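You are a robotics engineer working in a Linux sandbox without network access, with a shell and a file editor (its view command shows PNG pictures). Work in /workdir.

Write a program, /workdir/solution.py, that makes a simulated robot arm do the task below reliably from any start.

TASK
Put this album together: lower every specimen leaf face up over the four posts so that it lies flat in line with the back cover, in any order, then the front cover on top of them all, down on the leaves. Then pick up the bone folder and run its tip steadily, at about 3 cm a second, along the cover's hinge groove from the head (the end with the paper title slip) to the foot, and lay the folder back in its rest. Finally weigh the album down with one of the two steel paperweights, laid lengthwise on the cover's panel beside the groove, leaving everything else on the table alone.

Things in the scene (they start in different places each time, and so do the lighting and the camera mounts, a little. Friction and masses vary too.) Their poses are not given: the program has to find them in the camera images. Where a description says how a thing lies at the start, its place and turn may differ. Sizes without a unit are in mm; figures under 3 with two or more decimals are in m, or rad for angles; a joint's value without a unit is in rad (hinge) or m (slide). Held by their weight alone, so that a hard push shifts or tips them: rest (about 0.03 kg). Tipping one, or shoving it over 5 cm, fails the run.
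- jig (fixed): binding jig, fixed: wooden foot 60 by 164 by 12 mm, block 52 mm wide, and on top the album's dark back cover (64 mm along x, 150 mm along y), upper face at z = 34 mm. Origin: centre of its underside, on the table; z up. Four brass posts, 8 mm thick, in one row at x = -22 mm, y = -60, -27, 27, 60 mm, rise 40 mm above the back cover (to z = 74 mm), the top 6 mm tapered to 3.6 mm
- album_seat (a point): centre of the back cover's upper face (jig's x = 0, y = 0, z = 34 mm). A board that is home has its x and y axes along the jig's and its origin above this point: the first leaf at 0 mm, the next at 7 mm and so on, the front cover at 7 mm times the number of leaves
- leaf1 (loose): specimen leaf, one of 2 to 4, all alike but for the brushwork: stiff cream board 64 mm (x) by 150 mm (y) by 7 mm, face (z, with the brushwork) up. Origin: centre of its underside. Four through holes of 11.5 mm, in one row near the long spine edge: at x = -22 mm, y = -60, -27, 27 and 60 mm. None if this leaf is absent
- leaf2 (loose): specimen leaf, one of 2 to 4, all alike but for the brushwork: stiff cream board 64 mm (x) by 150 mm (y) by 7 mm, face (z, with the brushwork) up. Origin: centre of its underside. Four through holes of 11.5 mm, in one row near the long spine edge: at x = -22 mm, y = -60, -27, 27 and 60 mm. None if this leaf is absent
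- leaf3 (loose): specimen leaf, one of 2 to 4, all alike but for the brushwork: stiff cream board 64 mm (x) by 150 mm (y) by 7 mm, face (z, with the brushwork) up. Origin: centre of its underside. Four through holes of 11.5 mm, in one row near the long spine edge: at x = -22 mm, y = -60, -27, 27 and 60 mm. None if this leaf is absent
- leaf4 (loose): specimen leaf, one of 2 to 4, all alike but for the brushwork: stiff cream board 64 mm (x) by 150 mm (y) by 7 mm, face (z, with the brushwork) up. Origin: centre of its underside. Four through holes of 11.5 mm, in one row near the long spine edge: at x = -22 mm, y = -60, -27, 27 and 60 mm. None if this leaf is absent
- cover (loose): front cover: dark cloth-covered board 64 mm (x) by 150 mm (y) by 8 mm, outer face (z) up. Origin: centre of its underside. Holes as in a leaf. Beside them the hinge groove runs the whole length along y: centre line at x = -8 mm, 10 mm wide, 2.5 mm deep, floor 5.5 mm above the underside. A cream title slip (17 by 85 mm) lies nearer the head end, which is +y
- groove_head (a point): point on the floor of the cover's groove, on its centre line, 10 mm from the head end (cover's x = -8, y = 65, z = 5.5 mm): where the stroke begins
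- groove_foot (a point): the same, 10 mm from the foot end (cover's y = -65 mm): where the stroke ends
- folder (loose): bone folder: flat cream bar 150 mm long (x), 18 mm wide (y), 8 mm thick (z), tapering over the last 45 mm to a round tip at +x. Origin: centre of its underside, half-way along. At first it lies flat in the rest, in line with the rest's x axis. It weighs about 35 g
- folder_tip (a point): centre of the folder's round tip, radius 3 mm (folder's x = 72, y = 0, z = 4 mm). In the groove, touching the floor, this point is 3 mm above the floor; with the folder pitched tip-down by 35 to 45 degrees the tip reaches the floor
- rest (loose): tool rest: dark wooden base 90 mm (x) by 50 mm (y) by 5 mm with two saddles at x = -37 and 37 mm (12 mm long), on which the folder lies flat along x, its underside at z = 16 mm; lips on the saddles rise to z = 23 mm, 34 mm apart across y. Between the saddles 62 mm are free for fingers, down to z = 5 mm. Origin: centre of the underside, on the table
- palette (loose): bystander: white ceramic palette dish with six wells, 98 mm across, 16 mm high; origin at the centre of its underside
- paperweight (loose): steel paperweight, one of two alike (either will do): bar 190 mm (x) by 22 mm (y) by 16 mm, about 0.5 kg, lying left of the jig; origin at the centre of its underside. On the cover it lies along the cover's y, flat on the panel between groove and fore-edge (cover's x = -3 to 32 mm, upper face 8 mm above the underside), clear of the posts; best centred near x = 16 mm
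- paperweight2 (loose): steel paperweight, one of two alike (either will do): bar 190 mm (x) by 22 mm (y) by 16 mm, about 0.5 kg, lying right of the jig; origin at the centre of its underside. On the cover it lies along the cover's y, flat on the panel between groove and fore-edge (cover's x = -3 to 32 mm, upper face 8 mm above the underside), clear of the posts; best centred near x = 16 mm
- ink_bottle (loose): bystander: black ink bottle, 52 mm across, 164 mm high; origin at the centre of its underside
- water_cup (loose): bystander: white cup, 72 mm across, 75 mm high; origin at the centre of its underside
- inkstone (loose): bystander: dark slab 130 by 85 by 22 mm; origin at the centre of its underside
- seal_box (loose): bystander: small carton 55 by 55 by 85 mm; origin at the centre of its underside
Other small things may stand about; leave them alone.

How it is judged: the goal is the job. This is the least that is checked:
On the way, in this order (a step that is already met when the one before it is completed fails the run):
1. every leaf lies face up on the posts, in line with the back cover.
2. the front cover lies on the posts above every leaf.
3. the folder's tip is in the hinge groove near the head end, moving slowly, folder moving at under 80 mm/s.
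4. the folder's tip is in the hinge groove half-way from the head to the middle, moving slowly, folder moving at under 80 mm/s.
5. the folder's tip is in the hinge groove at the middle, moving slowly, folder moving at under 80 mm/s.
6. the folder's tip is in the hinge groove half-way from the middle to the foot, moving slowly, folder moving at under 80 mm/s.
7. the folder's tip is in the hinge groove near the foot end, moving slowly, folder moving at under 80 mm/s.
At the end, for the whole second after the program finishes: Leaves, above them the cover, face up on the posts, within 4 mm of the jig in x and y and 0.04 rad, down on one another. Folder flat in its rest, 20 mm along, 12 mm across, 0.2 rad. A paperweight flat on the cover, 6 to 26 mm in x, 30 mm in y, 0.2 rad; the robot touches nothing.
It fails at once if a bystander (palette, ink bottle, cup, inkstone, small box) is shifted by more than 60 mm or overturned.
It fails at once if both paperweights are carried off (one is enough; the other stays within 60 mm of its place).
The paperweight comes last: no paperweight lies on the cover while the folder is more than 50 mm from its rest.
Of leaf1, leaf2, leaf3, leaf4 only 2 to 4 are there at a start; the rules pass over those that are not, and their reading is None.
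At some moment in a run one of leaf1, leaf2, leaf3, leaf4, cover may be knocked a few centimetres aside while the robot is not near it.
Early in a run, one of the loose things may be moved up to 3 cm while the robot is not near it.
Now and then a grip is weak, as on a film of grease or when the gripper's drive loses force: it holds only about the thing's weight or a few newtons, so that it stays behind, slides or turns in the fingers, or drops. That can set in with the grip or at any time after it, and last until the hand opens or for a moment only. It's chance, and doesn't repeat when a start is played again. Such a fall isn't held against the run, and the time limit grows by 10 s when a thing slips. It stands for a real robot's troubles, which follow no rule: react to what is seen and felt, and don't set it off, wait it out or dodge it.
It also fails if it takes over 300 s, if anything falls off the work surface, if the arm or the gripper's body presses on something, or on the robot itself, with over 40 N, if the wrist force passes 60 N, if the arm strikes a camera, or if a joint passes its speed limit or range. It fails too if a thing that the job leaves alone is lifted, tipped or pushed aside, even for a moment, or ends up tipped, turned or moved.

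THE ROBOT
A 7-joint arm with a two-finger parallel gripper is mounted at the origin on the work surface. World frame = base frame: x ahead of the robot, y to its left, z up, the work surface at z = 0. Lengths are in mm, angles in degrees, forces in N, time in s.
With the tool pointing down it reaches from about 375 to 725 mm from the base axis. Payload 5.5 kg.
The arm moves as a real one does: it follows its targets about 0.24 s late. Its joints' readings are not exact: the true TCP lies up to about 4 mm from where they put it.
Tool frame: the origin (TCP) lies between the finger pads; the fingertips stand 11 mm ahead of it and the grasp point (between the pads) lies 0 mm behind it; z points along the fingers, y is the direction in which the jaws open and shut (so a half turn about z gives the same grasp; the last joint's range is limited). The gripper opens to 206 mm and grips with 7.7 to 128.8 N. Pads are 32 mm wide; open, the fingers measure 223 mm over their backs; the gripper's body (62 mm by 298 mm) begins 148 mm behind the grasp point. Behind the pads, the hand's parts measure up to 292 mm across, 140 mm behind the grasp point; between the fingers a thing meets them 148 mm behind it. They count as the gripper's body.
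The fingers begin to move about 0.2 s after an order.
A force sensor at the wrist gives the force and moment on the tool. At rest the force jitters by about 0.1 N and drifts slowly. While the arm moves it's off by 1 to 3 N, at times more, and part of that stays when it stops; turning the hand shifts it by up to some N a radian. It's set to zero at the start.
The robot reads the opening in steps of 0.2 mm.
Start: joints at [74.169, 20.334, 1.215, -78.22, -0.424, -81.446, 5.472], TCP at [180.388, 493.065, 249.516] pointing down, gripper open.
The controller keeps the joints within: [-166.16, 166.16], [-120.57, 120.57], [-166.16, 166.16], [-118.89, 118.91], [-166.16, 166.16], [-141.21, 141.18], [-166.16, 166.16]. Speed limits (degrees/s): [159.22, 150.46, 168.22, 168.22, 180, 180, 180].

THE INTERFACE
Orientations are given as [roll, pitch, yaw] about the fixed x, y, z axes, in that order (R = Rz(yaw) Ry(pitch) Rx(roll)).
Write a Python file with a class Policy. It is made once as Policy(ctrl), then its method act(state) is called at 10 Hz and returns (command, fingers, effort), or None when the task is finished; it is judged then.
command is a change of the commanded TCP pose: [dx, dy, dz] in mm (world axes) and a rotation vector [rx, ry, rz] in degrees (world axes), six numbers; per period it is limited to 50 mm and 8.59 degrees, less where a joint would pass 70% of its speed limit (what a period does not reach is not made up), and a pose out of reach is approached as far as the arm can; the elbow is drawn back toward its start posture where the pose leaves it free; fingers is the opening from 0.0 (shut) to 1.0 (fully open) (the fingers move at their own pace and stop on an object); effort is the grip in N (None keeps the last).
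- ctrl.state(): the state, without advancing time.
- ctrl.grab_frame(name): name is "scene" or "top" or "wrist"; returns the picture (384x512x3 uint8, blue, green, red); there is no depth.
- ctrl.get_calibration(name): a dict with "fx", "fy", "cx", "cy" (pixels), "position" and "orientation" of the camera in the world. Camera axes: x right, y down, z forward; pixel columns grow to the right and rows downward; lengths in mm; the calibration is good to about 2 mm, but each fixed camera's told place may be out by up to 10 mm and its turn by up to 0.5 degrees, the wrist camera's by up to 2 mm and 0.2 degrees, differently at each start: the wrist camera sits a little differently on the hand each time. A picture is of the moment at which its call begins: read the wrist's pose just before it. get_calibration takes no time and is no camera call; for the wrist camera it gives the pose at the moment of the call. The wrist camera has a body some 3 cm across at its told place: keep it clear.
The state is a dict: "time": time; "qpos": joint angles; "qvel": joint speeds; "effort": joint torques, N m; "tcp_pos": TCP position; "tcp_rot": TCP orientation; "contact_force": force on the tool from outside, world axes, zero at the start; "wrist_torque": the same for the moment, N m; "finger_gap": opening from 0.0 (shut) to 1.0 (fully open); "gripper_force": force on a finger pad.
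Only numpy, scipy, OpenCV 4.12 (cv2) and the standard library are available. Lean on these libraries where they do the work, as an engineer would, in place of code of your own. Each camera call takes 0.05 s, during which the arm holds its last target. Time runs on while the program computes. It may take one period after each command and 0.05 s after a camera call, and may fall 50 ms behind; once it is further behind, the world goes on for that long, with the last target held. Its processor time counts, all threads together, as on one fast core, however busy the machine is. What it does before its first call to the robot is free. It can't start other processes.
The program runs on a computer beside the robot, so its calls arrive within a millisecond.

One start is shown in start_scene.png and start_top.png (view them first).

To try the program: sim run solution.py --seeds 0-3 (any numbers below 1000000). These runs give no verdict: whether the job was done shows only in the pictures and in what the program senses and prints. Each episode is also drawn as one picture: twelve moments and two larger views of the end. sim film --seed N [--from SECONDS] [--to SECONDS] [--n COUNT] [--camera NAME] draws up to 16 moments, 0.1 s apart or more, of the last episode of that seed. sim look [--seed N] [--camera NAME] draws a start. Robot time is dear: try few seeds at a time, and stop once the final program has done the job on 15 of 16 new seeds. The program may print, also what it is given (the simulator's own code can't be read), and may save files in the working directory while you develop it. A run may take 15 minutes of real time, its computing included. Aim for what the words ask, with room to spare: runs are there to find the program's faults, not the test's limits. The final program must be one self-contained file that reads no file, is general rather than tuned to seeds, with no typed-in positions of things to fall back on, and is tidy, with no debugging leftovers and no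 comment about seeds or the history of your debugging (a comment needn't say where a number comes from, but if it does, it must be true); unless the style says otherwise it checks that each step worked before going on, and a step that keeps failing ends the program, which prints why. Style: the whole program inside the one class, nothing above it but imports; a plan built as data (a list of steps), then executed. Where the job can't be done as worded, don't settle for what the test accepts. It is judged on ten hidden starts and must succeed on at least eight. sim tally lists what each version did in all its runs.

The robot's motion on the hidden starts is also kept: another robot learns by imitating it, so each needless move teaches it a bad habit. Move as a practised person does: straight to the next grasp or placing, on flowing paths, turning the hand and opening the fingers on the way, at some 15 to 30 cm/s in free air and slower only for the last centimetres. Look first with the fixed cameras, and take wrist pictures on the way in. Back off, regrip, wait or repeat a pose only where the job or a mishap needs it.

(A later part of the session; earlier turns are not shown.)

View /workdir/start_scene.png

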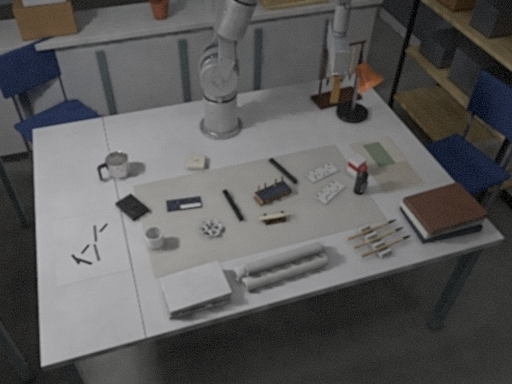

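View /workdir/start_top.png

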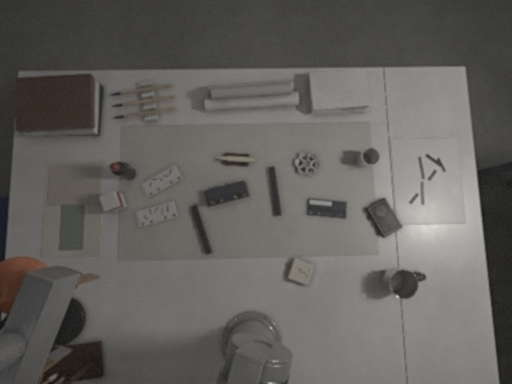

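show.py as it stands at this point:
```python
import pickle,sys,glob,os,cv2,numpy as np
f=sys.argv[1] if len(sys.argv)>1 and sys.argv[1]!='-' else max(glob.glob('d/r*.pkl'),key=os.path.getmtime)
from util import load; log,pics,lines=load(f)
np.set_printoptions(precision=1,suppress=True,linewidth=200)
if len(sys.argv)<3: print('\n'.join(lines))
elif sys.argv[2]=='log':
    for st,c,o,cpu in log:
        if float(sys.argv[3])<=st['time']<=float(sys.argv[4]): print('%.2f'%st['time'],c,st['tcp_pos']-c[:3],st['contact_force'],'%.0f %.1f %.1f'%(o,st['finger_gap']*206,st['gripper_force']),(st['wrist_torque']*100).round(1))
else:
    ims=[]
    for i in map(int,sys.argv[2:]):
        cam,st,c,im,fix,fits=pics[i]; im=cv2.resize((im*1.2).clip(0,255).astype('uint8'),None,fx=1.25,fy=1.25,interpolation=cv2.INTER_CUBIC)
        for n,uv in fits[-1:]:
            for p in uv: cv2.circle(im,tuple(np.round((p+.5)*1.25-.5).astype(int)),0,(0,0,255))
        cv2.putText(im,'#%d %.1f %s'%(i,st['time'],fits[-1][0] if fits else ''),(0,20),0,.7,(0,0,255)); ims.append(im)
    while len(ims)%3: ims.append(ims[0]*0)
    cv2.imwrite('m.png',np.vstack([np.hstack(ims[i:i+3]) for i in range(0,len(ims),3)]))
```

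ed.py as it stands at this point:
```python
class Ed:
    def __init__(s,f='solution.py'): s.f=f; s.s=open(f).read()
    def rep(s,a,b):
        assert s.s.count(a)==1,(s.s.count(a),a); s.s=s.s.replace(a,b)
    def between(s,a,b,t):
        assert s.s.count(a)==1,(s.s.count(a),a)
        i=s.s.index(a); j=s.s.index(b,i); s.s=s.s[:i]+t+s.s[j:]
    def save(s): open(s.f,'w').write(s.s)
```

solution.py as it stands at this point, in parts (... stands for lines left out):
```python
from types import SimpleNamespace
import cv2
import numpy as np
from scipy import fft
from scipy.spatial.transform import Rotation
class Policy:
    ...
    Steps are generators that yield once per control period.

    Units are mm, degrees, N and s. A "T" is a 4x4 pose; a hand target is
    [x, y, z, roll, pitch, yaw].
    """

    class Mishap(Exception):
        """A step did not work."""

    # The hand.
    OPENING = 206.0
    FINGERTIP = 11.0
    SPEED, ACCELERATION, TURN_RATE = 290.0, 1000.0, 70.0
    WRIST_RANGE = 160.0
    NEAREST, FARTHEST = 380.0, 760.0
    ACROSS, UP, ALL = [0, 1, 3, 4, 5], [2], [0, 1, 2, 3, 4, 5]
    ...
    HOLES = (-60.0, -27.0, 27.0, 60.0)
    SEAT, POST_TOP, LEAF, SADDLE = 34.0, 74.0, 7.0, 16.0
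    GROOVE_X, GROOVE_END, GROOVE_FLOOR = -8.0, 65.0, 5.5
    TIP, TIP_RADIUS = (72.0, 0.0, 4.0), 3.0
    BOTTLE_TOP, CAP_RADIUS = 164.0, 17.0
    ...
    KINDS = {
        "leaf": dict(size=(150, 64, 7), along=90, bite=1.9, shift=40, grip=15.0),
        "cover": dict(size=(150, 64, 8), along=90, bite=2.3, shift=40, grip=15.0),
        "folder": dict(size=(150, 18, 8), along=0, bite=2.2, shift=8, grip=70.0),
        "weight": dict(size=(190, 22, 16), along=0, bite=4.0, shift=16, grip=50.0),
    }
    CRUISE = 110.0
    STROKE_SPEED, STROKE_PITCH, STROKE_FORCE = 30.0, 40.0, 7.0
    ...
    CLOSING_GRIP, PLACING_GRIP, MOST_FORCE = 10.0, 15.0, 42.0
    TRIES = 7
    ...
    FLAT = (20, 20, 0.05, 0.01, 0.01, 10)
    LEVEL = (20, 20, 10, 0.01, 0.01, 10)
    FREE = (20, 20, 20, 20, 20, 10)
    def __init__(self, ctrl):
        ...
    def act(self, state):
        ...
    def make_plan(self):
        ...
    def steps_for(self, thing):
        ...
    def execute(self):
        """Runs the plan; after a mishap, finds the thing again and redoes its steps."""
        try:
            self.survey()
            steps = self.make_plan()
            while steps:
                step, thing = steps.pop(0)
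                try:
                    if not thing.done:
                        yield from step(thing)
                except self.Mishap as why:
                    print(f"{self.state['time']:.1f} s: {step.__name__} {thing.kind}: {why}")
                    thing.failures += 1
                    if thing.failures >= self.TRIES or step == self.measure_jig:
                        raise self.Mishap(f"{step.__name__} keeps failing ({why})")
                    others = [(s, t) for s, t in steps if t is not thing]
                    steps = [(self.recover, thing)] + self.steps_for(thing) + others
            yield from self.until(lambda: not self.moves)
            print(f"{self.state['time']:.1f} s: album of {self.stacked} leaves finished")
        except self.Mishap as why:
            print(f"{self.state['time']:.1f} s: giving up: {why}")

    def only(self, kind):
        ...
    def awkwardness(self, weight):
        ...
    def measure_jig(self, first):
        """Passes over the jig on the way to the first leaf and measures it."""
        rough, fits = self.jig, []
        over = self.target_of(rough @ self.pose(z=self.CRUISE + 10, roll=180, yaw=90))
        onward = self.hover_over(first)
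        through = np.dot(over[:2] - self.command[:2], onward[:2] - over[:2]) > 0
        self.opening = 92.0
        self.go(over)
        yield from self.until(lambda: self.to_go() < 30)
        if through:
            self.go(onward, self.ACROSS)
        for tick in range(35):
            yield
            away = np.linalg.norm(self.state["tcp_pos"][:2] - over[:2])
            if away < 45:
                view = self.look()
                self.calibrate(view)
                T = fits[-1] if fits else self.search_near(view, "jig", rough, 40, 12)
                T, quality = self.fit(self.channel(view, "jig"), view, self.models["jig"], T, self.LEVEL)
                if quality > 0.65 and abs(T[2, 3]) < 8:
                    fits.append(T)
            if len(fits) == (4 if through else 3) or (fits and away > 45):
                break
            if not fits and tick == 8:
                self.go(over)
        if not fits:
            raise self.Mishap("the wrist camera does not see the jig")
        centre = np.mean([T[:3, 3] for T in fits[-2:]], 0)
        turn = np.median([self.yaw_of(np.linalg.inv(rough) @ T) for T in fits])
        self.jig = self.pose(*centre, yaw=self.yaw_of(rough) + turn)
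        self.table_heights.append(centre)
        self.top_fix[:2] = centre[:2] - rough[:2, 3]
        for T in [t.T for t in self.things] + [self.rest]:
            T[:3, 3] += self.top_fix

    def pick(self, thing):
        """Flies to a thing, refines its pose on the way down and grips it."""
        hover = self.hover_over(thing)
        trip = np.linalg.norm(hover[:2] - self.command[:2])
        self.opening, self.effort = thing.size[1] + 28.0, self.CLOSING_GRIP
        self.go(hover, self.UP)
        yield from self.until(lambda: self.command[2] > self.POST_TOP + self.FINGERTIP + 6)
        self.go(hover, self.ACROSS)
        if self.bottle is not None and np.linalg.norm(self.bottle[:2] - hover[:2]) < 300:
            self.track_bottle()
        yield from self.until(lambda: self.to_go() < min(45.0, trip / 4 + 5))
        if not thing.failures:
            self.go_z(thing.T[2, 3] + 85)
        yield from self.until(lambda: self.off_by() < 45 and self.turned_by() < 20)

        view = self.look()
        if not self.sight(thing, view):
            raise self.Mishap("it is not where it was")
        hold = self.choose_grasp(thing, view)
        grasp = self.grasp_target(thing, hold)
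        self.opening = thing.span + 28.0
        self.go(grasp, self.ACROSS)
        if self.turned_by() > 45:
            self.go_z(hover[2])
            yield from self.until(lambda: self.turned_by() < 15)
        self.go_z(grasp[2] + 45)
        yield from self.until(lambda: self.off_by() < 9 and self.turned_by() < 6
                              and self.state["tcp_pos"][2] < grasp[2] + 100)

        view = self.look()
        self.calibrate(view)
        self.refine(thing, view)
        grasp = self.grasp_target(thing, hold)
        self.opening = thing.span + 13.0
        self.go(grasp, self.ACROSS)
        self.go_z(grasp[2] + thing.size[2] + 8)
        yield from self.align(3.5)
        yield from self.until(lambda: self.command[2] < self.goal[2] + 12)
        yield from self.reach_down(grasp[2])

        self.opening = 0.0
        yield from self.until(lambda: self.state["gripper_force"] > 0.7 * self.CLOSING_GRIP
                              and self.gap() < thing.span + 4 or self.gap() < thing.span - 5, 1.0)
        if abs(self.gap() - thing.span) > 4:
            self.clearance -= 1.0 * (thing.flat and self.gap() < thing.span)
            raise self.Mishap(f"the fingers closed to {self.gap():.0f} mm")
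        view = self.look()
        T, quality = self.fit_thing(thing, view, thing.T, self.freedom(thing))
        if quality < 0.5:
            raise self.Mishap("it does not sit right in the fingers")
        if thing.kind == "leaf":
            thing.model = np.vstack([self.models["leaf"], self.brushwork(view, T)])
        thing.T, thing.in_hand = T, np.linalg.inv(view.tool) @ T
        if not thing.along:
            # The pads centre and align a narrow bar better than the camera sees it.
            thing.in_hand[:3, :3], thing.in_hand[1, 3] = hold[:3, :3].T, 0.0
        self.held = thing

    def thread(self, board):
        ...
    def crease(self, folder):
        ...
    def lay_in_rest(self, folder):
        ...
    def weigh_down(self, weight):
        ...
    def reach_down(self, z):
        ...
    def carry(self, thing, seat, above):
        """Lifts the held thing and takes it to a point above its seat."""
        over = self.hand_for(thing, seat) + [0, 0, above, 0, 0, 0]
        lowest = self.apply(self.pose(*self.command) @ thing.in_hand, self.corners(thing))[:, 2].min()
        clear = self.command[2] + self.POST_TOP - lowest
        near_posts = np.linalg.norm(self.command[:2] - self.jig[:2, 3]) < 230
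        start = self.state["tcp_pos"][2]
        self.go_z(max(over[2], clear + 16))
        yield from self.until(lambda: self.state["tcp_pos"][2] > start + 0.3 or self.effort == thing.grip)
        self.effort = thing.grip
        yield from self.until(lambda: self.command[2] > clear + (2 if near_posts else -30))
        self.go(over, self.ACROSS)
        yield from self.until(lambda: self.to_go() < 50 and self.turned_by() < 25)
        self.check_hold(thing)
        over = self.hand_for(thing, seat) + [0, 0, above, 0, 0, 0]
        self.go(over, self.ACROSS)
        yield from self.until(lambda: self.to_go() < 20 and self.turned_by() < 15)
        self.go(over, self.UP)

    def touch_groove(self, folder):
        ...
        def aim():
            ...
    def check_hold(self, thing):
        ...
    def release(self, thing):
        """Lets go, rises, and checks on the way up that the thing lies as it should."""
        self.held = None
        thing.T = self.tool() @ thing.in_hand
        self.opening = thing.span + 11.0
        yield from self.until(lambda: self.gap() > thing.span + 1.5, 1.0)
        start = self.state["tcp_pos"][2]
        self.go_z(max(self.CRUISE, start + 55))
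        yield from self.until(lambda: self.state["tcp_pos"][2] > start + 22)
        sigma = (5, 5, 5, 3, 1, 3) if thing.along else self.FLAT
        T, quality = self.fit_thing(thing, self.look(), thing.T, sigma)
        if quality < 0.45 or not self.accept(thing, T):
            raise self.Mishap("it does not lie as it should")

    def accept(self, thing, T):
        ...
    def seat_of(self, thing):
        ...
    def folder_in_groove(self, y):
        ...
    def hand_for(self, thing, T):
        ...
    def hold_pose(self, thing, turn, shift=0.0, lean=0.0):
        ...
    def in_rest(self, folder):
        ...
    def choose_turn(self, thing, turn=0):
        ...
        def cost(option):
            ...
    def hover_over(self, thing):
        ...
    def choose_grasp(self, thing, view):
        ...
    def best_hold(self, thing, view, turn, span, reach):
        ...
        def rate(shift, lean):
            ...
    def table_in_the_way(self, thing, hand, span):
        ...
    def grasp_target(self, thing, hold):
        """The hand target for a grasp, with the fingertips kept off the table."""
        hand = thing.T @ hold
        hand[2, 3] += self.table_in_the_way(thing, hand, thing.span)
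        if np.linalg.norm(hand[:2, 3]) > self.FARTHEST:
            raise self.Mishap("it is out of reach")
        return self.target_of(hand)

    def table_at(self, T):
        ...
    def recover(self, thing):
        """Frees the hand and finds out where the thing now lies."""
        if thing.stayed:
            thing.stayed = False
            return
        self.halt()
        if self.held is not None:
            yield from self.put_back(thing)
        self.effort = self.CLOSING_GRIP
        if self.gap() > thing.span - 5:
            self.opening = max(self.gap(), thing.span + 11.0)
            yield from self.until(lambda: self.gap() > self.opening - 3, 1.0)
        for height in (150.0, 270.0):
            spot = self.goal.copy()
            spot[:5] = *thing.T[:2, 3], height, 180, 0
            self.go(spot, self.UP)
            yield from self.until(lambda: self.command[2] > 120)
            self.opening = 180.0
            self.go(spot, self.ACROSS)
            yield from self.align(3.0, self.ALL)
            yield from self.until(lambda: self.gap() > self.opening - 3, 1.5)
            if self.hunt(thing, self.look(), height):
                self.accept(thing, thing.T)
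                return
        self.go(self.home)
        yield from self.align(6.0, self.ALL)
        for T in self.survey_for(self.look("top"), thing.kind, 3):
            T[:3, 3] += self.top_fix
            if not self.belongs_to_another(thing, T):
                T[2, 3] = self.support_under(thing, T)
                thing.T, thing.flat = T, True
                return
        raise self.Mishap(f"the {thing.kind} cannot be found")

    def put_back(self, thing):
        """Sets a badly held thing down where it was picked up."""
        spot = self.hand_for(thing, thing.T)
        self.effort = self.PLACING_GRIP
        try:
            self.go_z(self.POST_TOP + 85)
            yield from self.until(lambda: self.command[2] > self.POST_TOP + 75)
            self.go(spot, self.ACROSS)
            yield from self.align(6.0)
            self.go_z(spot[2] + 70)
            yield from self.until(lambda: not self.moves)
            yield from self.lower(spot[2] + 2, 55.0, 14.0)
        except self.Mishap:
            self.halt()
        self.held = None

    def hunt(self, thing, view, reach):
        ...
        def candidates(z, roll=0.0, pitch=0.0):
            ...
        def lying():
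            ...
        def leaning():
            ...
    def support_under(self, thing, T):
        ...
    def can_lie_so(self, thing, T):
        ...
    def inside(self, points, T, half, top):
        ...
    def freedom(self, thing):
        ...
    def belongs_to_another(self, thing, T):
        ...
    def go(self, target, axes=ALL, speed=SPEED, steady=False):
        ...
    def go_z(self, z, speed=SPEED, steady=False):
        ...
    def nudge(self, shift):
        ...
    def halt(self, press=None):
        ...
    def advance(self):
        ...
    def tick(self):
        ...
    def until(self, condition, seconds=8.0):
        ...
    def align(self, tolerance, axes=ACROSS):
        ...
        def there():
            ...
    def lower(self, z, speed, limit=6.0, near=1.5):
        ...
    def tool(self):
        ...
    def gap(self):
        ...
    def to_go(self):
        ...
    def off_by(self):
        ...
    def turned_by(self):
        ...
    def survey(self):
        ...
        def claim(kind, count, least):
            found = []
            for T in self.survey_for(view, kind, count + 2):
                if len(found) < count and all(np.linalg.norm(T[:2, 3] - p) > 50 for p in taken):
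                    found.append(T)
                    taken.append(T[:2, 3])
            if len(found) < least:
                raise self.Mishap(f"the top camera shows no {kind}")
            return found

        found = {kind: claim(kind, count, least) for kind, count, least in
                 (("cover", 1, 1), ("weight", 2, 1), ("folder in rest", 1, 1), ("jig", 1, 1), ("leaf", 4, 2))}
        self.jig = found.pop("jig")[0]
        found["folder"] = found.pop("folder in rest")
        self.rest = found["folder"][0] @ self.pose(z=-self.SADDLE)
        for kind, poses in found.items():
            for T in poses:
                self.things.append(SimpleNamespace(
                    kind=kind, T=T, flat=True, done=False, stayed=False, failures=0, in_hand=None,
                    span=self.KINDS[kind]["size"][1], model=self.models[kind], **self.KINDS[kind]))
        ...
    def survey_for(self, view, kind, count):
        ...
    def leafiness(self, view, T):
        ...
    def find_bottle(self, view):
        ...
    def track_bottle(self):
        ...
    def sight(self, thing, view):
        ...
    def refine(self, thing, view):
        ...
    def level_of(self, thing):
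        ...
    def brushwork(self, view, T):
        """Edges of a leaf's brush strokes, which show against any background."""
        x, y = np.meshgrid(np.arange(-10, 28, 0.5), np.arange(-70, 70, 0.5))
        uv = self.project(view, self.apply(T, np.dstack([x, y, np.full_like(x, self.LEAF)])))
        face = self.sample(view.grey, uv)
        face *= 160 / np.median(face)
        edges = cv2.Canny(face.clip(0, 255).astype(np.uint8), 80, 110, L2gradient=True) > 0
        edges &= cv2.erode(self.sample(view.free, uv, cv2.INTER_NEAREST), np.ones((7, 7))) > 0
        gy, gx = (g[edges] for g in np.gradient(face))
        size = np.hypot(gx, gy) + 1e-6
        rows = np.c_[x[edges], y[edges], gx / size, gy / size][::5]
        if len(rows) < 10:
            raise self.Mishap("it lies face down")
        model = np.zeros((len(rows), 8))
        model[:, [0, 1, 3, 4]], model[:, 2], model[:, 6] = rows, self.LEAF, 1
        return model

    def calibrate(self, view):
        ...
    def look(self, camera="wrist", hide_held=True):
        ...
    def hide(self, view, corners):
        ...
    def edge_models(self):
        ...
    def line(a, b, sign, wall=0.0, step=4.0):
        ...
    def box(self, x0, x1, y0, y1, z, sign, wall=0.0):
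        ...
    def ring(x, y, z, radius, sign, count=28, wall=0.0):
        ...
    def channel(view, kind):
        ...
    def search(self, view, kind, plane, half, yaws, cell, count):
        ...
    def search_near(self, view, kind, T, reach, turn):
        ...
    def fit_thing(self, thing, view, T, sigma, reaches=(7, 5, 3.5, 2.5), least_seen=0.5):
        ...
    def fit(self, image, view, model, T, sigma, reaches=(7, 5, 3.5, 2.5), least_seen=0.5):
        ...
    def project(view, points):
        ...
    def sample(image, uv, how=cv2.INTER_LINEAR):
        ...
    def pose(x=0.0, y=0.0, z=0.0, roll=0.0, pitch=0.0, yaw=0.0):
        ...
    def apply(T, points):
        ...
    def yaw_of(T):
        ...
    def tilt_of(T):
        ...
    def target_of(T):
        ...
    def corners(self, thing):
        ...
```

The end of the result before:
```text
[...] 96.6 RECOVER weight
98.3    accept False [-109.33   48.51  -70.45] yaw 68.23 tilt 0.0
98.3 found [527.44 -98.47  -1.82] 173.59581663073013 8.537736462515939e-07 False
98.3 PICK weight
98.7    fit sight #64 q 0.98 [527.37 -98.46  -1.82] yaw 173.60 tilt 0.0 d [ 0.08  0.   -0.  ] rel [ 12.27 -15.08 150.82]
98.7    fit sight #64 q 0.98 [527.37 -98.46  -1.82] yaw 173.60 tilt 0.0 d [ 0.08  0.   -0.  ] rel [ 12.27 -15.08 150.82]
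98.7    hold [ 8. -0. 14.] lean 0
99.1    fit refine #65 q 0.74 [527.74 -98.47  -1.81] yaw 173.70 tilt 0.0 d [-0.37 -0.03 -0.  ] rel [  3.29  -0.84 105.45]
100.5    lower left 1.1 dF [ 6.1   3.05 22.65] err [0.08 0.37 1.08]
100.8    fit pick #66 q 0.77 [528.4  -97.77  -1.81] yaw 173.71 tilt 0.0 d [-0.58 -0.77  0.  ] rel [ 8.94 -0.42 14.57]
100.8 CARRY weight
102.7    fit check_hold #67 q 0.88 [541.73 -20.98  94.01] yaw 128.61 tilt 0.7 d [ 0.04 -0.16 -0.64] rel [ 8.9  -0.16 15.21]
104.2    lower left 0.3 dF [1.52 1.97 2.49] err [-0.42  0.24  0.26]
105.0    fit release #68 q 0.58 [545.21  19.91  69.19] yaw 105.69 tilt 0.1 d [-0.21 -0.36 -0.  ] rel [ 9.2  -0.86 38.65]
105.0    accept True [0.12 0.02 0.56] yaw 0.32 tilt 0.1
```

```bash
cd /workdir && python3 show.py d/r8757.pkl 30 31 32; cp m.png m1.png; python3 show.py d/r13382.pkl 9 10 11; cp m.png m2.png; python3 show.py d/r31177.pkl 42 48 50; cp m.png m3.png; python3 show.py d/r28470.pkl 60 62 65; python3 -c "
import cv2,numpy as np; cv2.imwrite('m.png',np.vstack([cv2.imread(f) for f in ('m1.png','m2.png','m3.png','m.png')]))"; python3 show.py d/r31177.pkl log 60.2 61.2;python3 show.py d/r28470.pkl log 96 96.8
```

View /workdir/m.png

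```text
60.28 [477.2 -42.4  76.3 180.   -0.   86.7] [0.4 0.4 0.7] [-0.1  0.2 -0.2] 0 31.0 0.0 [ 1.9  0.7 -0.5]
60.38 [477.2 -42.4  76.3 180.   -0.   86.7] [0.5 0.4 0.6] [0.1 0.3 0.1] 0 31.0 0.0 [ 0.6  0.9 -1.1]
60.48 [477.2 -42.4  76.3 180.   -0.   86.7] [0.4 0.3 0.5] [-0.2  0.   0.1] 0 31.0 0.0 [-0.1  2.8 -0.9]
60.58 [477.2 -42.4  80.7 180.   -0.   86.7] [ 0.4  0.3 -4. ] [-0.1  0.3  0.4] 0 17.7 10.1 [ 4.   0.1 -1. ]
60.73 [477.2 -42.4  92.9 180.   -0.   86.7] [  0.3   0.2 -16.1] [0.  0.2 0.4] 0 17.7 10.0 [6.9 1.3 0.2]
60.83 [477.2 -42.4 109.4 180.   -0.   86.7] [  0.4   0.3 -32.7] [-0.5 -0.2  1. ] 0 17.7 10.0 [-11.9   5.1   0.7]
60.93 [477.3 -42.  126.  180.    1.   86.8] [ -1.2   0.4 -47.5] [ 9.5 -1.6 -4.9] 0 17.5 10.1 [ -58.4 -313.3   -3.5]
61.03 [476.6 -41.1 131.1 180.    2.8  87.1] [  0.7   0.3 -43.1] [12.4 -2.2  3.4] 31 7.5 6.9 [-111.7 -405.2   -2. ]
96.00 [ 507.6 -111.5   13.2  180.     0.   -20.1] [0.  0.4 3.8] [ 0.1  0.1 -0.4] 35 35.0 0.0 [6.4 3.1 0.3]
96.10 [ 507.6 -111.5   13.2  180.     0.   -20.1] [-0.   0.4  2. ] [-0.2  0.8 -0.5] 35 35.0 0.0 [5.5 4.7 0.6]
96.20 [ 507.6 -111.5   13.5  180.     0.   -20.1] [0.1 0.4 0.8] [-0.2  0.4 -0. ] 0 35.0 0.0 [ 3.7  5.3 -0.6]
96.30 [ 507.6 -111.5   13.5  180.     0.   -20.1] [0.1 0.4 0.5] [-0.2  0.2 -0. ] 0 35.0 0.0 [4.5 4.1 0.2]
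96.40 [ 507.6 -111.5   13.5  180.     0.   -20.1] [-0.   0.4  0.4] [-0.4  0.7  0. ] 0 35.0 0.0 [ 5.1  4.9 -0.7]
96.50 [ 507.6 -111.5   13.5  180.     0.   -20.1] [-0.3  0.3  0.3] [-2.5 -2.5 -0.1] 0 19.2 0.2 [-33.8  24.3   0.4]
96.60 [ 507.6 -111.5   17.6  180.     0.   -20.1] [-0.3  0.3 -3.8] [1.  0.1 4.2] 0 15.9 10.0 [ -3.6 -46.1   0.2]
96.70 [ 507.6 -111.5   29.5  180.     0.   -20.1] [ -0.5   0.4 -15.7] [ 1.7 -0.3  5.5] 0 15.9 10.0 [ -9.  -57.5   1. ]
96.80 [ 507.6 -111.5   47.6  180.     0.   -20.1] [ -0.6   0.4 -33.8] [ 0.6 -0.  -1. ] 0 15.9 10.0 [ -8.8 -19.    2.2]
```

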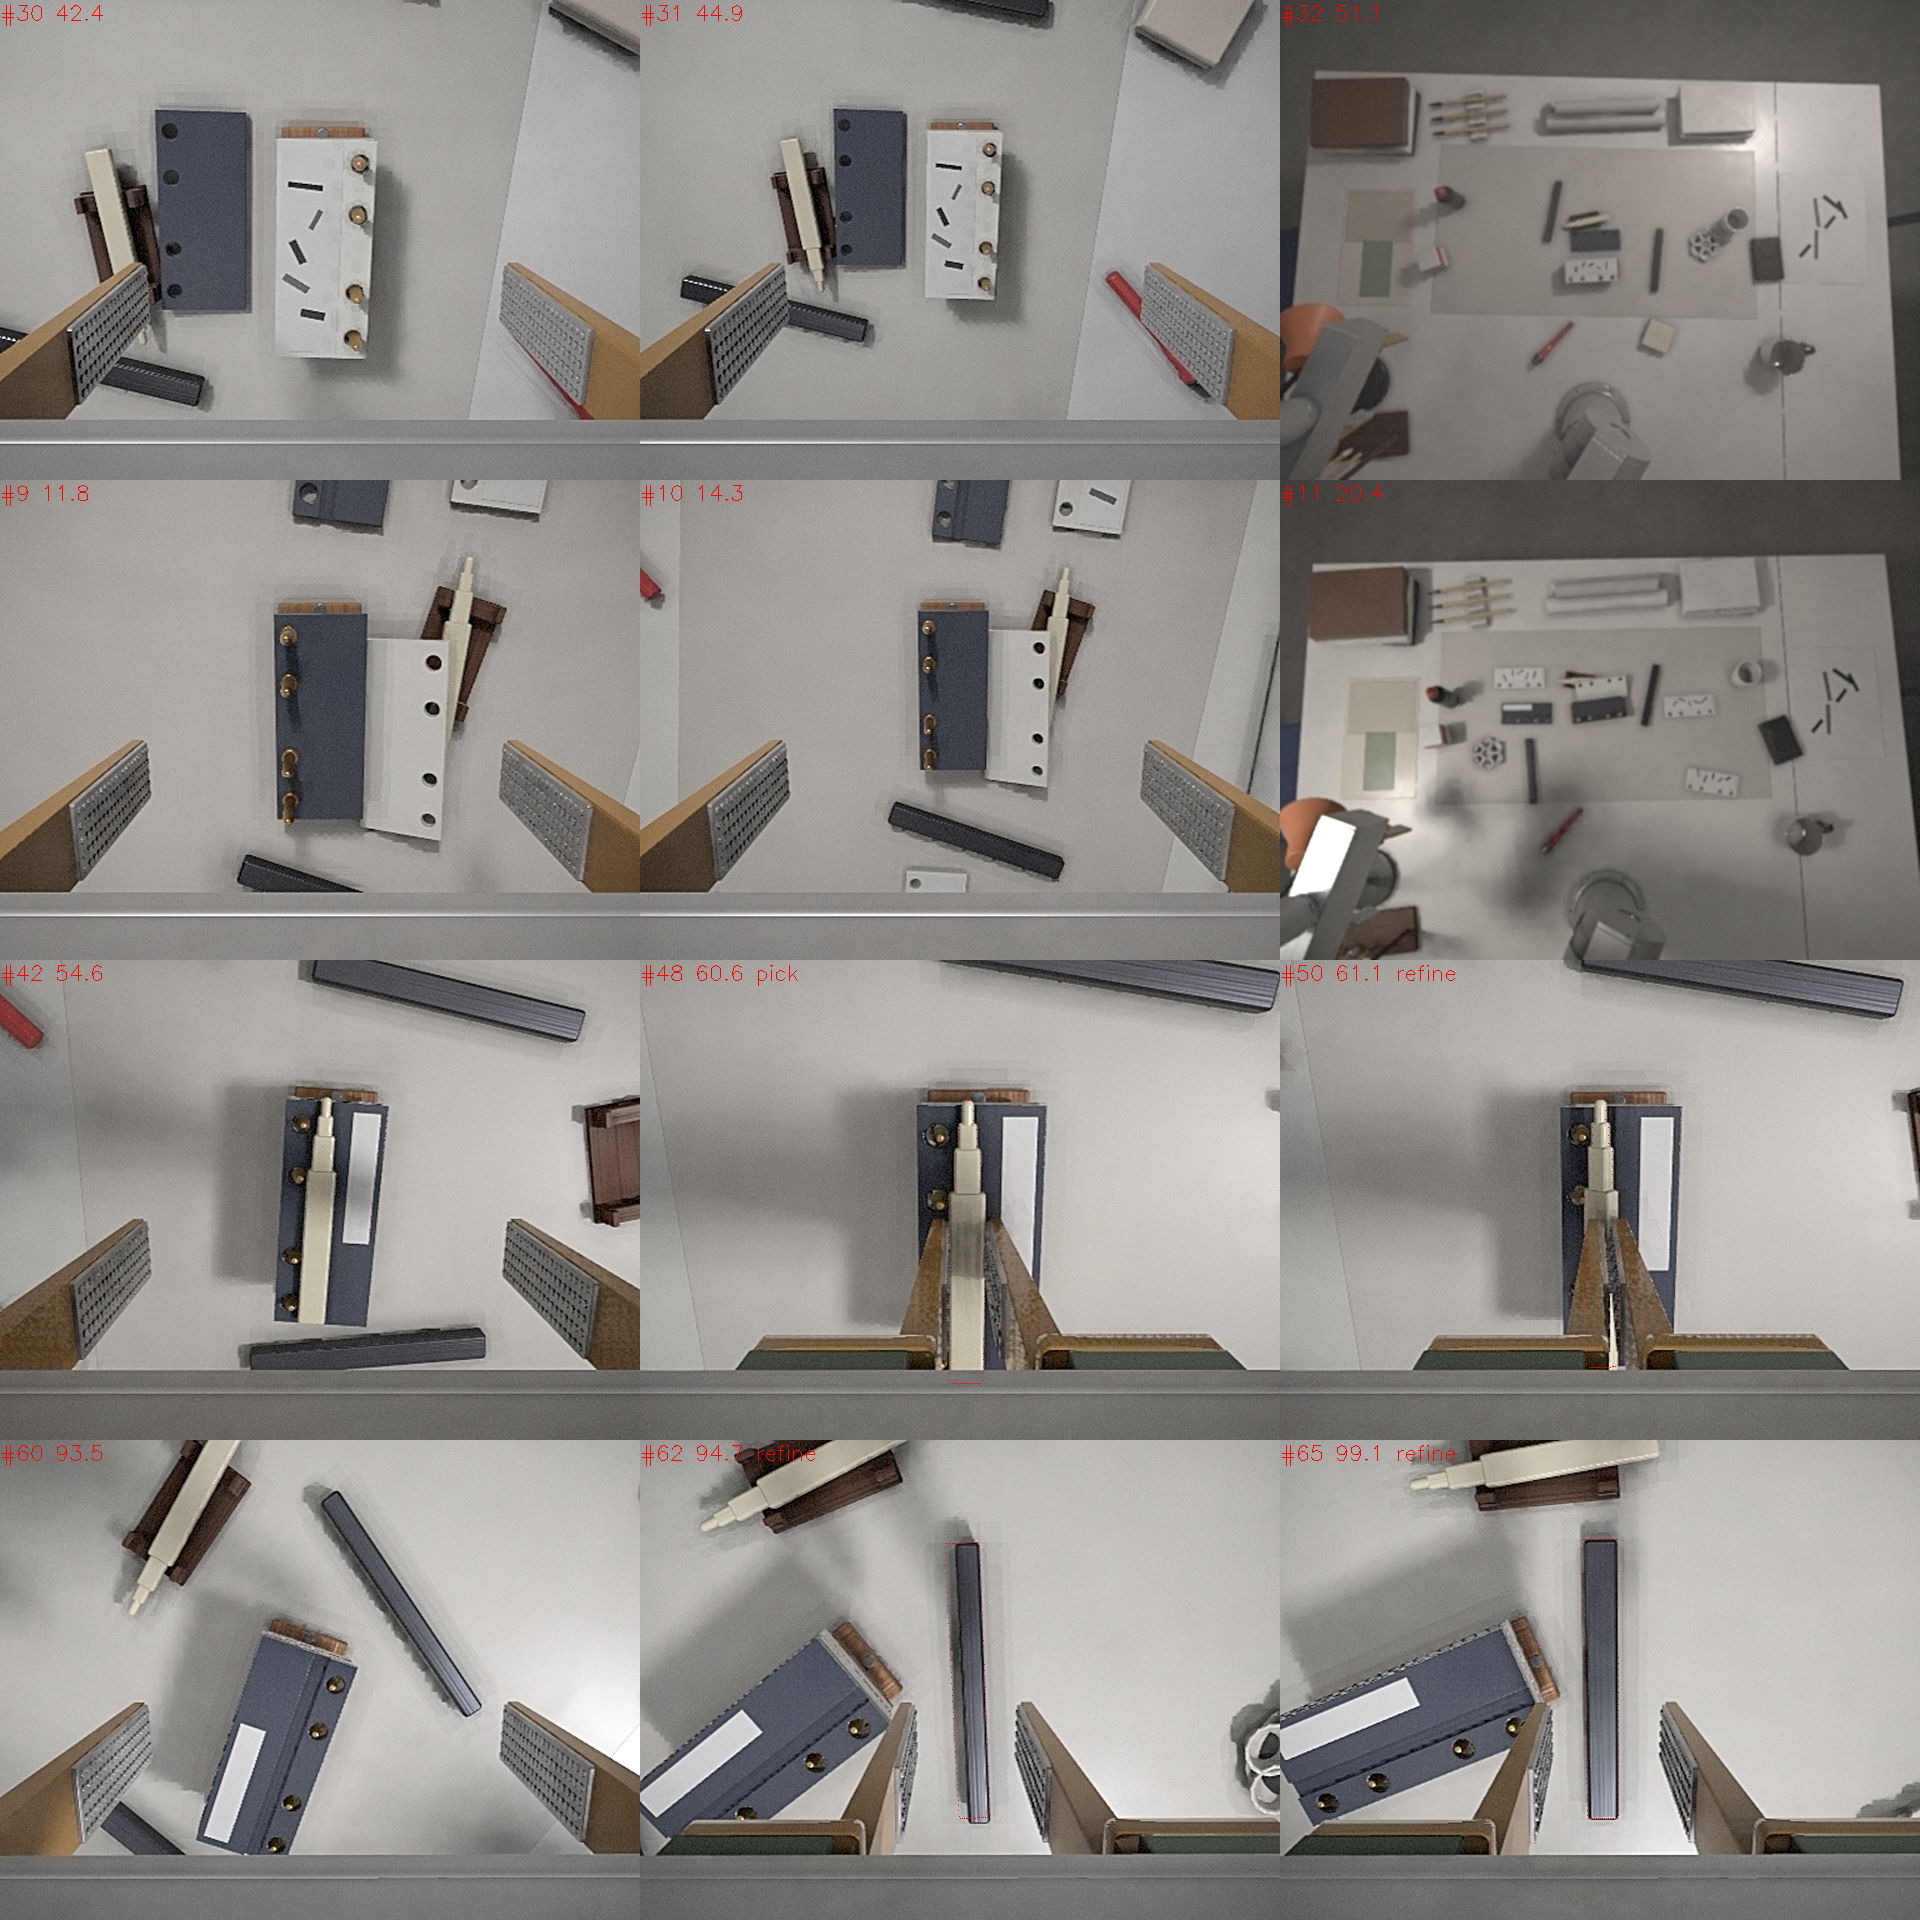

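```bash
cd /workdir && cat > e5.py <<'E'
from ed import Ed
e=Ed()
e.rep('''        """A step did not work."""
''','''        """A step did not work, but may if it is tried again."""

    class Impasse(Exception):
        """The job cannot go on."""
''')
e.rep('''                    if thing.failures >= self.TRIES or step == self.measure_jig:
                        raise self.Mishap(f"{step.__name__} keeps failing ({why})")
''','''                    if thing.failures >= self.TRIES or step == self.measure_jig:
                        raise self.Impasse(f"{step.__name__} keeps failing ({why})")
''')
e.rep('''        except self.Mishap as why:
            print(f"{self.state['time']:.1f} s: giving up''','''        except (self.Impasse, self.Mishap) as why:
            print(f"{self.state['time']:.1f} s: giving up''')
e.rep('raise self.Mishap("the wrist camera does not see the jig")','raise self.Impasse("the wrist camera does not see the jig")')
e.rep('raise self.Mishap(f"the top camera shows no {kind}")','raise self.Impasse(f"the top camera shows no {kind}")')
e.rep('raise self.Mishap("it lies face down")','raise self.Impasse("a leaf lies face down")')
e.rep('raise self.Mishap("it is out of reach")','raise self.Impasse(f"the {thing.kind} is out of reach")')
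e.between('''        self.go(self.home)
''','''    def put_back''','''        if not thing.surveyed_again:
            thing.surveyed_again = True
            self.go(self.home)
            yield from self.align(6.0, self.ALL)
            for T in self.survey_for(self.look("top"), thing.kind, 3):
                T[:3, 3] += self.top_fix
                if not self.belongs_to_another(thing, T):
                    T[2, 3] = self.support_under(thing, T)
                    thing.T, thing.flat = T, True
                    return
        raise self.Impasse(f"the {thing.kind} is not to be seen the right way up")

''')
e.rep('''                    kind=kind, T=T, flat=True, done=False, stayed=False, failures=0, in_hand=None,
                    span=self.KINDS[kind]["size"][1], model=self.models[kind], **self.KINDS[kind]))''','''                    kind=kind, T=T, model=self.models[kind], flat=True, done=False,
                    in_hand=None, span=self.KINDS[kind]["size"][1],
                    failures=0, stayed=False, surveyed_again=False, **self.KINDS[kind]))''')
e.rep('''        if self.gap() > thing.span - 5:
            self.opening = max''','''        # Empty fingers open higher up: they could jam on what lies just under them.
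        if self.gap() > 10 and self.state["gripper_force"] > 2:
            self.opening = max''')
e.rep('''        yield from self.until(lambda: self.off_by() < 45 and self.turned_by() < 20)
''','''        yield from self.until(lambda: self.off_by() < 45 and self.turned_by() < 20
                              and self.gap() > thing.size[1] + 15)
''')
e.rep('''        start = self.state["tcp_pos"][2]
        self.go_z(max(over[2], clear + 16))
''','''        start = self.state["tcp_pos"][2]
        if thing.failures and near_posts:
            # A fast start swerves by some mm, too much for a thing that has fallen against the posts.
            self.go_z(self.goal[2] + 15, 50.0)
            yield from self.until(lambda: not self.moves)
        self.go_z(max(over[2], clear + 16))
''')
e.rep('TRIES = 7','TRIES = 6')
e.save()
E
python3 e5.py; awk 'length>115{print FILENAME": "FNR": "length}' solution.py; python3 -m pyflakes solution.py 2>&1 | head; sed -n 135,440p solution.py
```

```text
solution.py: 598: 116
solution.py: 617: 118
        return trip + 30 * max(0.0, 50 - room)

    # ----------------------------------------------------------------- steps

    def measure_jig(self, first):
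        """Passes over the jig on the way to the first leaf and measures it."""
        rough, fits = self.jig, []
        over = self.target_of(rough @ self.pose(z=self.CRUISE + 10, roll=180, yaw=90))
        onward = self.hover_over(first)
        through = np.dot(over[:2] - self.command[:2], onward[:2] - over[:2]) > 0
        self.opening = 92.0
        self.go(over)
        yield from self.until(lambda: self.to_go() < 30)
        if through:
            self.go(onward, self.ACROSS)
        for tick in range(35):
            yield
            away = np.linalg.norm(self.state["tcp_pos"][:2] - over[:2])
            if away < 45:
                view = self.look()
                self.calibrate(view)
                T = fits[-1] if fits else self.search_near(view, "jig", rough, 40, 12)
                T, quality = self.fit(self.channel(view, "jig"), view, self.models["jig"], T, self.LEVEL)
                if quality > 0.65 and abs(T[2, 3]) < 8:
                    fits.append(T)
            if len(fits) == (4 if through else 3) or (fits and away > 45):
                break
            if not fits and tick == 8:
                self.go(over)
        if not fits:
            raise self.Impasse("the wrist camera does not see the jig")
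        centre = np.mean([T[:3, 3] for T in fits[-2:]], 0)
        turn = np.median([self.yaw_of(np.linalg.inv(rough) @ T) for T in fits])
        self.jig = self.pose(*centre, yaw=self.yaw_of(rough) + turn)
        self.table_heights.append(centre)
        self.top_fix[:2] = centre[:2] - rough[:2, 3]
        for T in [t.T for t in self.things] + [self.rest]:
            T[:3, 3] += self.top_fix

    def pick(self, thing):
        """Flies to a thing, refines its pose on the way down and grips it."""
        hover = self.hover_over(thing)
        trip = np.linalg.norm(hover[:2] - self.command[:2])
        self.opening, self.effort = thing.size[1] + 28.0, self.CLOSING_GRIP
        self.go(hover, self.UP)
        yield from self.until(lambda: self.command[2] > self.POST_TOP + self.FINGERTIP + 6)
        self.go(hover, self.ACROSS)
        if self.bottle is not None and np.linalg.norm(self.bottle[:2] - hover[:2]) < 300:
            self.track_bottle()
        yield from self.until(lambda: self.to_go() < min(45.0, trip / 4 + 5))
        if not thing.failures:
            self.go_z(thing.T[2, 3] + 85)
        yield from self.until(lambda: self.off_by() < 45 and self.turned_by() < 20
                              and self.gap() > thing.size[1] + 15)

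        view = self.look()
        if not self.sight(thing, view):
            raise self.Mishap("it is not where it was")
        hold = self.choose_grasp(thing, view)
        grasp = self.grasp_target(thing, hold)
        self.opening = thing.span + 28.0
        self.go(grasp, self.ACROSS)
        if self.turned_by() > 45:
            self.go_z(hover[2])
            yield from self.until(lambda: self.turned_by() < 15)
        self.go_z(grasp[2] + 45)
        yield from self.until(lambda: self.off_by() < 9 and self.turned_by() < 6
                              and self.state["tcp_pos"][2] < grasp[2] + 100)

        view = self.look()
        self.calibrate(view)
        self.refine(thing, view)
        grasp = self.grasp_target(thing, hold)
        self.opening = thing.span + 13.0
        self.go(grasp, self.ACROSS)
        self.go_z(grasp[2] + thing.size[2] + 8)
        yield from self.align(3.5)
        yield from self.until(lambda: self.command[2] < self.goal[2] + 12)
        yield from self.reach_down(grasp[2])

        self.opening = 0.0
        yield from self.until(lambda: self.state["gripper_force"] > 0.7 * self.CLOSING_GRIP
                              and self.gap() < thing.span + 4 or self.gap() < thing.span - 5, 1.0)
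        if abs(self.gap() - thing.span) > 4:
            self.clearance -= 1.0 * (thing.flat and self.gap() < thing.span)
            raise self.Mishap(f"the fingers closed to {self.gap():.0f} mm")
        view = self.look()
        T, quality = self.fit_thing(thing, view, thing.T, self.freedom(thing))
        if quality < 0.5:
            raise self.Mishap("it does not sit right in the fingers")
        if thing.kind == "leaf":
            thing.model = np.vstack([self.models["leaf"], self.brushwork(view, T)])
        thing.T, thing.in_hand = T, np.linalg.inv(view.tool) @ T
        if not thing.along:
            # The pads centre and align a narrow bar better than the camera sees it.
            thing.in_hand[:3, :3], thing.in_hand[1, 3] = hold[:3, :3].T, 0.0
        self.held = thing

    def thread(self, board):
        """Carries a board to the jig and lowers it over the posts."""
        seat = self.seat_of(board)
        rise = self.jig[2, 3] + self.POST_TOP - seat[2, 3]
        yield from self.carry(board, seat, rise + 22)
        self.go_z(self.hand_for(board, seat)[2] + rise + 7)
        yield from self.align(3.0)
        left = yield from self.lower(self.hand_for(board, seat)[2] + 0.6, 65.0)
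        if left > 3.5:
            raise self.Mishap(f"it stuck {left:.0f} mm above its seat")
        yield from self.release(board)

    def crease(self, folder):
        """Draws the folder's tip along the groove, pressing on its floor."""
        if self.creased:
            return
        if not folder.flat:
            # Picked up leaning, its slope in the fingers is unsure; the rest squares it.
            yield from self.lay_in_rest(folder)
            yield from self.pick(folder)
        self.groove = self.only("cover").T
        head = self.folder_in_groove(self.GROOVE_END)
        yield from self.carry(folder, head, self.POST_TOP + 14 - self.apply(head, self.TIP)[2])
        yield from self.until(lambda: self.off_by() < 15 and self.turned_by() < 5)
        free = yield from self.touch_groove(folder)

        floor, pressed = self.state["tcp_pos"][2], []
        end = self.hand_for(folder, self.folder_in_groove(-self.GROOVE_END - 2))
        self.go(end, self.ACROSS, self.STROKE_SPEED, steady=True)
        for _ in range(len(self.moves[-1]) + 2):
            pressed.append(np.mean(self.forces[-2:]) - free)
            tip = self.apply(np.linalg.inv(self.groove) @ self.tool() @ folder.in_hand, self.TIP)
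            aside = np.clip(0.12 * (self.GROOVE_X - tip[0]), -0.2, 0.2)
            up = np.clip(0.04 * (pressed[-1] - self.STROKE_FORCE), -0.3, 0.4)
            self.nudge(self.groove[:3, :3] @ [aside, 0, up])
            if self.state["tcp_pos"][2] < floor - 7:
                raise self.Mishap("the tip lost the groove's floor")
            yield from self.tick()
        if np.median(pressed) < self.STROKE_FORCE / 2:
            raise self.Mishap("the tip did not press on the groove's floor")
        self.check_hold(folder)
        tip = self.apply(np.linalg.inv(self.groove) @ self.pose(*self.goal) @ folder.in_hand, self.TIP)
        if np.hypot(tip[0] - self.GROOVE_X, tip[1] + self.GROOVE_END) > 8:
            raise self.Mishap("the tip did not reach the foot")
        self.creased = True

    def lay_in_rest(self, folder):
        """Lays the folder back on the saddles."""
        seat = self.seat_of(folder)
        yield from self.carry(folder, seat, 35.0)
        self.effort = self.PLACING_GRIP
        self.go_z(self.hand_for(folder, seat)[2] + 16)
        yield from self.align(3.5)
        left = yield from self.lower(self.hand_for(folder, seat)[2] + 0.6, 35.0, 10.0)
        if left > (5 if folder.flat else 12):
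            raise self.Mishap("it came down on something")
        yield from self.release(folder)

    def weigh_down(self, weight):
        """Lays the paperweight on the cover's panel."""
        seat = self.seat_of(weight)
        yield from self.carry(weight, seat, self.POST_TOP + 18 - seat[2, 3])
        yield from self.align(4.0)
        self.effort = self.PLACING_GRIP
        self.go_z(self.hand_for(weight, seat)[2] + 4, 90.0)
        yield from self.until(lambda: self.command[2] < self.goal[2] + 3)
        left = yield from self.lower(self.hand_for(weight, seat)[2] + 0.3, 9.0, 12.0)
        if left > 4:
            raise self.Mishap("it came down on something")
        yield from self.release(weight)

    # -------------------------------------------------------- parts of steps

    def reach_down(self, z):
        """Lowers the open fingers to z, or less far if they meet the table, on which they would jam."""
        for _ in range(3):
            left = yield from self.lower(z, 40.0, near=1.15)
            if left > 3:
                break
            self.nudge([0, 0, 0.3])
            if self.state["gripper_force"] < 1.5:
                return
            z += 1.5
            self.clearance += 1.5
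            self.halt(-5.0)
            yield from self.until(lambda: self.state["tcp_pos"][2] > z + 2, 1.0)
        raise self.Mishap("the fingers came down on something")

    def carry(self, thing, seat, above):
        """Lifts the held thing and takes it to a point above its seat."""
        over = self.hand_for(thing, seat) + [0, 0, above, 0, 0, 0]
        lowest = self.apply(self.pose(*self.command) @ thing.in_hand, self.corners(thing))[:, 2].min()
        clear = self.command[2] + self.POST_TOP - lowest
        near_posts = np.linalg.norm(self.command[:2] - self.jig[:2, 3]) < 230
        start = self.state["tcp_pos"][2]
        if thing.failures and near_posts:
            # A fast start swerves by some mm, too much for a thing that has fallen against the posts.
            self.go_z(self.goal[2] + 15, 50.0)
            yield from self.until(lambda: not self.moves)
        self.go_z(max(over[2], clear + 16))
        yield from self.until(lambda: self.state["tcp_pos"][2] > start + 0.3 or self.effort == thing.grip)
        self.effort = thing.grip
        yield from self.until(lambda: self.command[2] > clear + (2 if near_posts else -30))
        self.go(over, self.ACROSS)
        yield from self.until(lambda: self.to_go() < 50 and self.turned_by() < 25)
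        self.check_hold(thing)
        over = self.hand_for(thing, seat) + [0, 0, above, 0, 0, 0]
        self.go(over, self.ACROSS)
        yield from self.until(lambda: self.to_go() < 20 and self.turned_by() < 15)
        self.go(over, self.UP)

    def touch_groove(self, folder):
        """Sets the tip down at the groove's head; returns the force read just before it touched."""
        def aim():
            # Tilting the hand changes the arm's errors, so the cover is measured anew.
            T, quality = self.fit_thing(self.only("cover"), self.look(), self.groove, (4, 4, 2, 0.01, 0.01, 1))
            if quality > 0.5:
                self.groove = T
            target = self.hand_for(folder, self.folder_in_groove(self.GROOVE_END))
            self.go(target, self.ACROSS)
            return target[2]

        z = aim()
        self.go_z(z + 4, 90.0)
        yield from self.until(lambda: self.command[2] < z + 4.5)
        self.go_z(z - 10, 7.0, steady=True)
        yield from self.until(lambda: self.state["tcp_pos"][2] < z + 7)
        aim()
        yield from self.tick()
        free = np.median(self.forces)
        yield from self.until(lambda: self.forces[-1] - free > 2.5 or not self.moves)
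        if self.forces[-1] - free <= 2.5:
            raise self.Mishap("the tip did not meet the groove's floor")
        self.halt(0.6)
        return free

    def check_hold(self, thing):
        """Measures whether the thing has moved between the pads, and allows for it."""
        view = self.look(hide_held=False)
        expected = view.tool @ thing.in_hand
        if not thing.along:
            sigma = (8, 0.3, 2, 0.1, 3, 0.2)
        elif thing.span == thing.size[1]:
            sigma = (0.3, 8, 4, 8, 0.1, 0.2)
        else:
            sigma = (8, 0.3, 4, 0.1, 8, 0.2)
        T, quality = self.fit_thing(thing, view, expected, sigma)
        if quality < 0.35:
            raise self.Mishap("it has turned in the fingers")
        moved = self.apply(T, self.corners(thing)) - self.apply(expected, self.corners(thing))
        if abs(moved[:, :2]).max() > 1.5 or abs(moved[:, 2]).max() > (3 if thing.along else 6):
            thing.in_hand = np.linalg.inv(view.tool) @ T

    def release(self, thing):
        """Lets go, rises, and checks on the way up that the thing lies as it should."""
        self.held = None
        thing.T = self.tool() @ thing.in_hand
        self.opening = thing.span + 11.0
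        yield from self.until(lambda: self.gap() > thing.span + 1.5, 1.0)
        start = self.state["tcp_pos"][2]
        self.go_z(max(self.CRUISE, start + 55))
        yield from self.until(lambda: self.state["tcp_pos"][2] > start + 22)
        sigma = (5, 5, 5, 3, 1, 3) if thing.along else self.FLAT
        T, quality = self.fit_thing(thing, self.look(), thing.T, sigma)
        if quality < 0.45 or not self.accept(thing, T):
            raise self.Mishap("it does not lie as it should")

    def accept(self, thing, T):
        """Books the thing as done if this pose is its place."""
        seat = self.seat_of(thing)
        off = np.linalg.inv(seat) @ T
        across = (3.0, 3.0) if thing.along else (12.0, 7.0)
        height = 3.5 if thing.along else 7.0
        if ((abs(off[:2, 3]) > across).any() or abs(off[2, 3]) > height
                or self.tilt_of(off) > 4 or abs(off[1, 0]) > (0.035 if thing.along else 0.12)):
            return False
        if thing.kind == "leaf":
            self.jig[2, 3] += off[2, 3] / (self.stacked + 1.3)
        thing.T = self.pose(*T[:2, 3], self.seat_of(thing)[2, 3], yaw=self.yaw_of(T))
        thing.flat, thing.done = True, thing.kind != "folder" or self.creased
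        self.stacked += thing.kind == "leaf"
        return True

    def seat_of(self, thing):
        """Where a thing belongs."""
        if thing.kind == "folder":
            return self.rest @ self.pose(z=self.SADDLE)
        if thing.kind == "weight":
            cover = self.only("cover")
            seats = [cover.T @ self.pose(16, 0, cover.size[2], yaw=yaw) for yaw in (90, -90)]
            return max(seats, key=lambda T: T[:2, 0] @ thing.T[:2, 0])
        return self.jig @ self.pose(z=self.SEAT + self.LEAF * self.stacked)

    def folder_in_groove(self, y):
        """The folder's pose with its tip on the groove's floor, its tail leaning off the posts."""
        at = self.pose(self.GROOVE_X, y, self.GROOVE_FLOOR + self.TIP_RADIUS,
                       pitch=self.STROKE_PITCH, yaw=94)
        return self.groove @ at @ self.pose(*-np.array(self.TIP))

    def hand_for(self, thing, T):
        """The hand target that brings the held thing to a pose."""
        return self.target_of(T @ np.linalg.inv(thing.in_hand))

    # -------------------------------------------------------------- grasping

    def hold_pose(self, thing, turn, shift=0.0, lean=0.0):
        """The hand's pose in the thing's frame; turned by 0 or 180 it grips the width, else the length."""
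        bite = -6.0 if thing.kind == "folder" and self.in_rest(thing) else thing.bite
```

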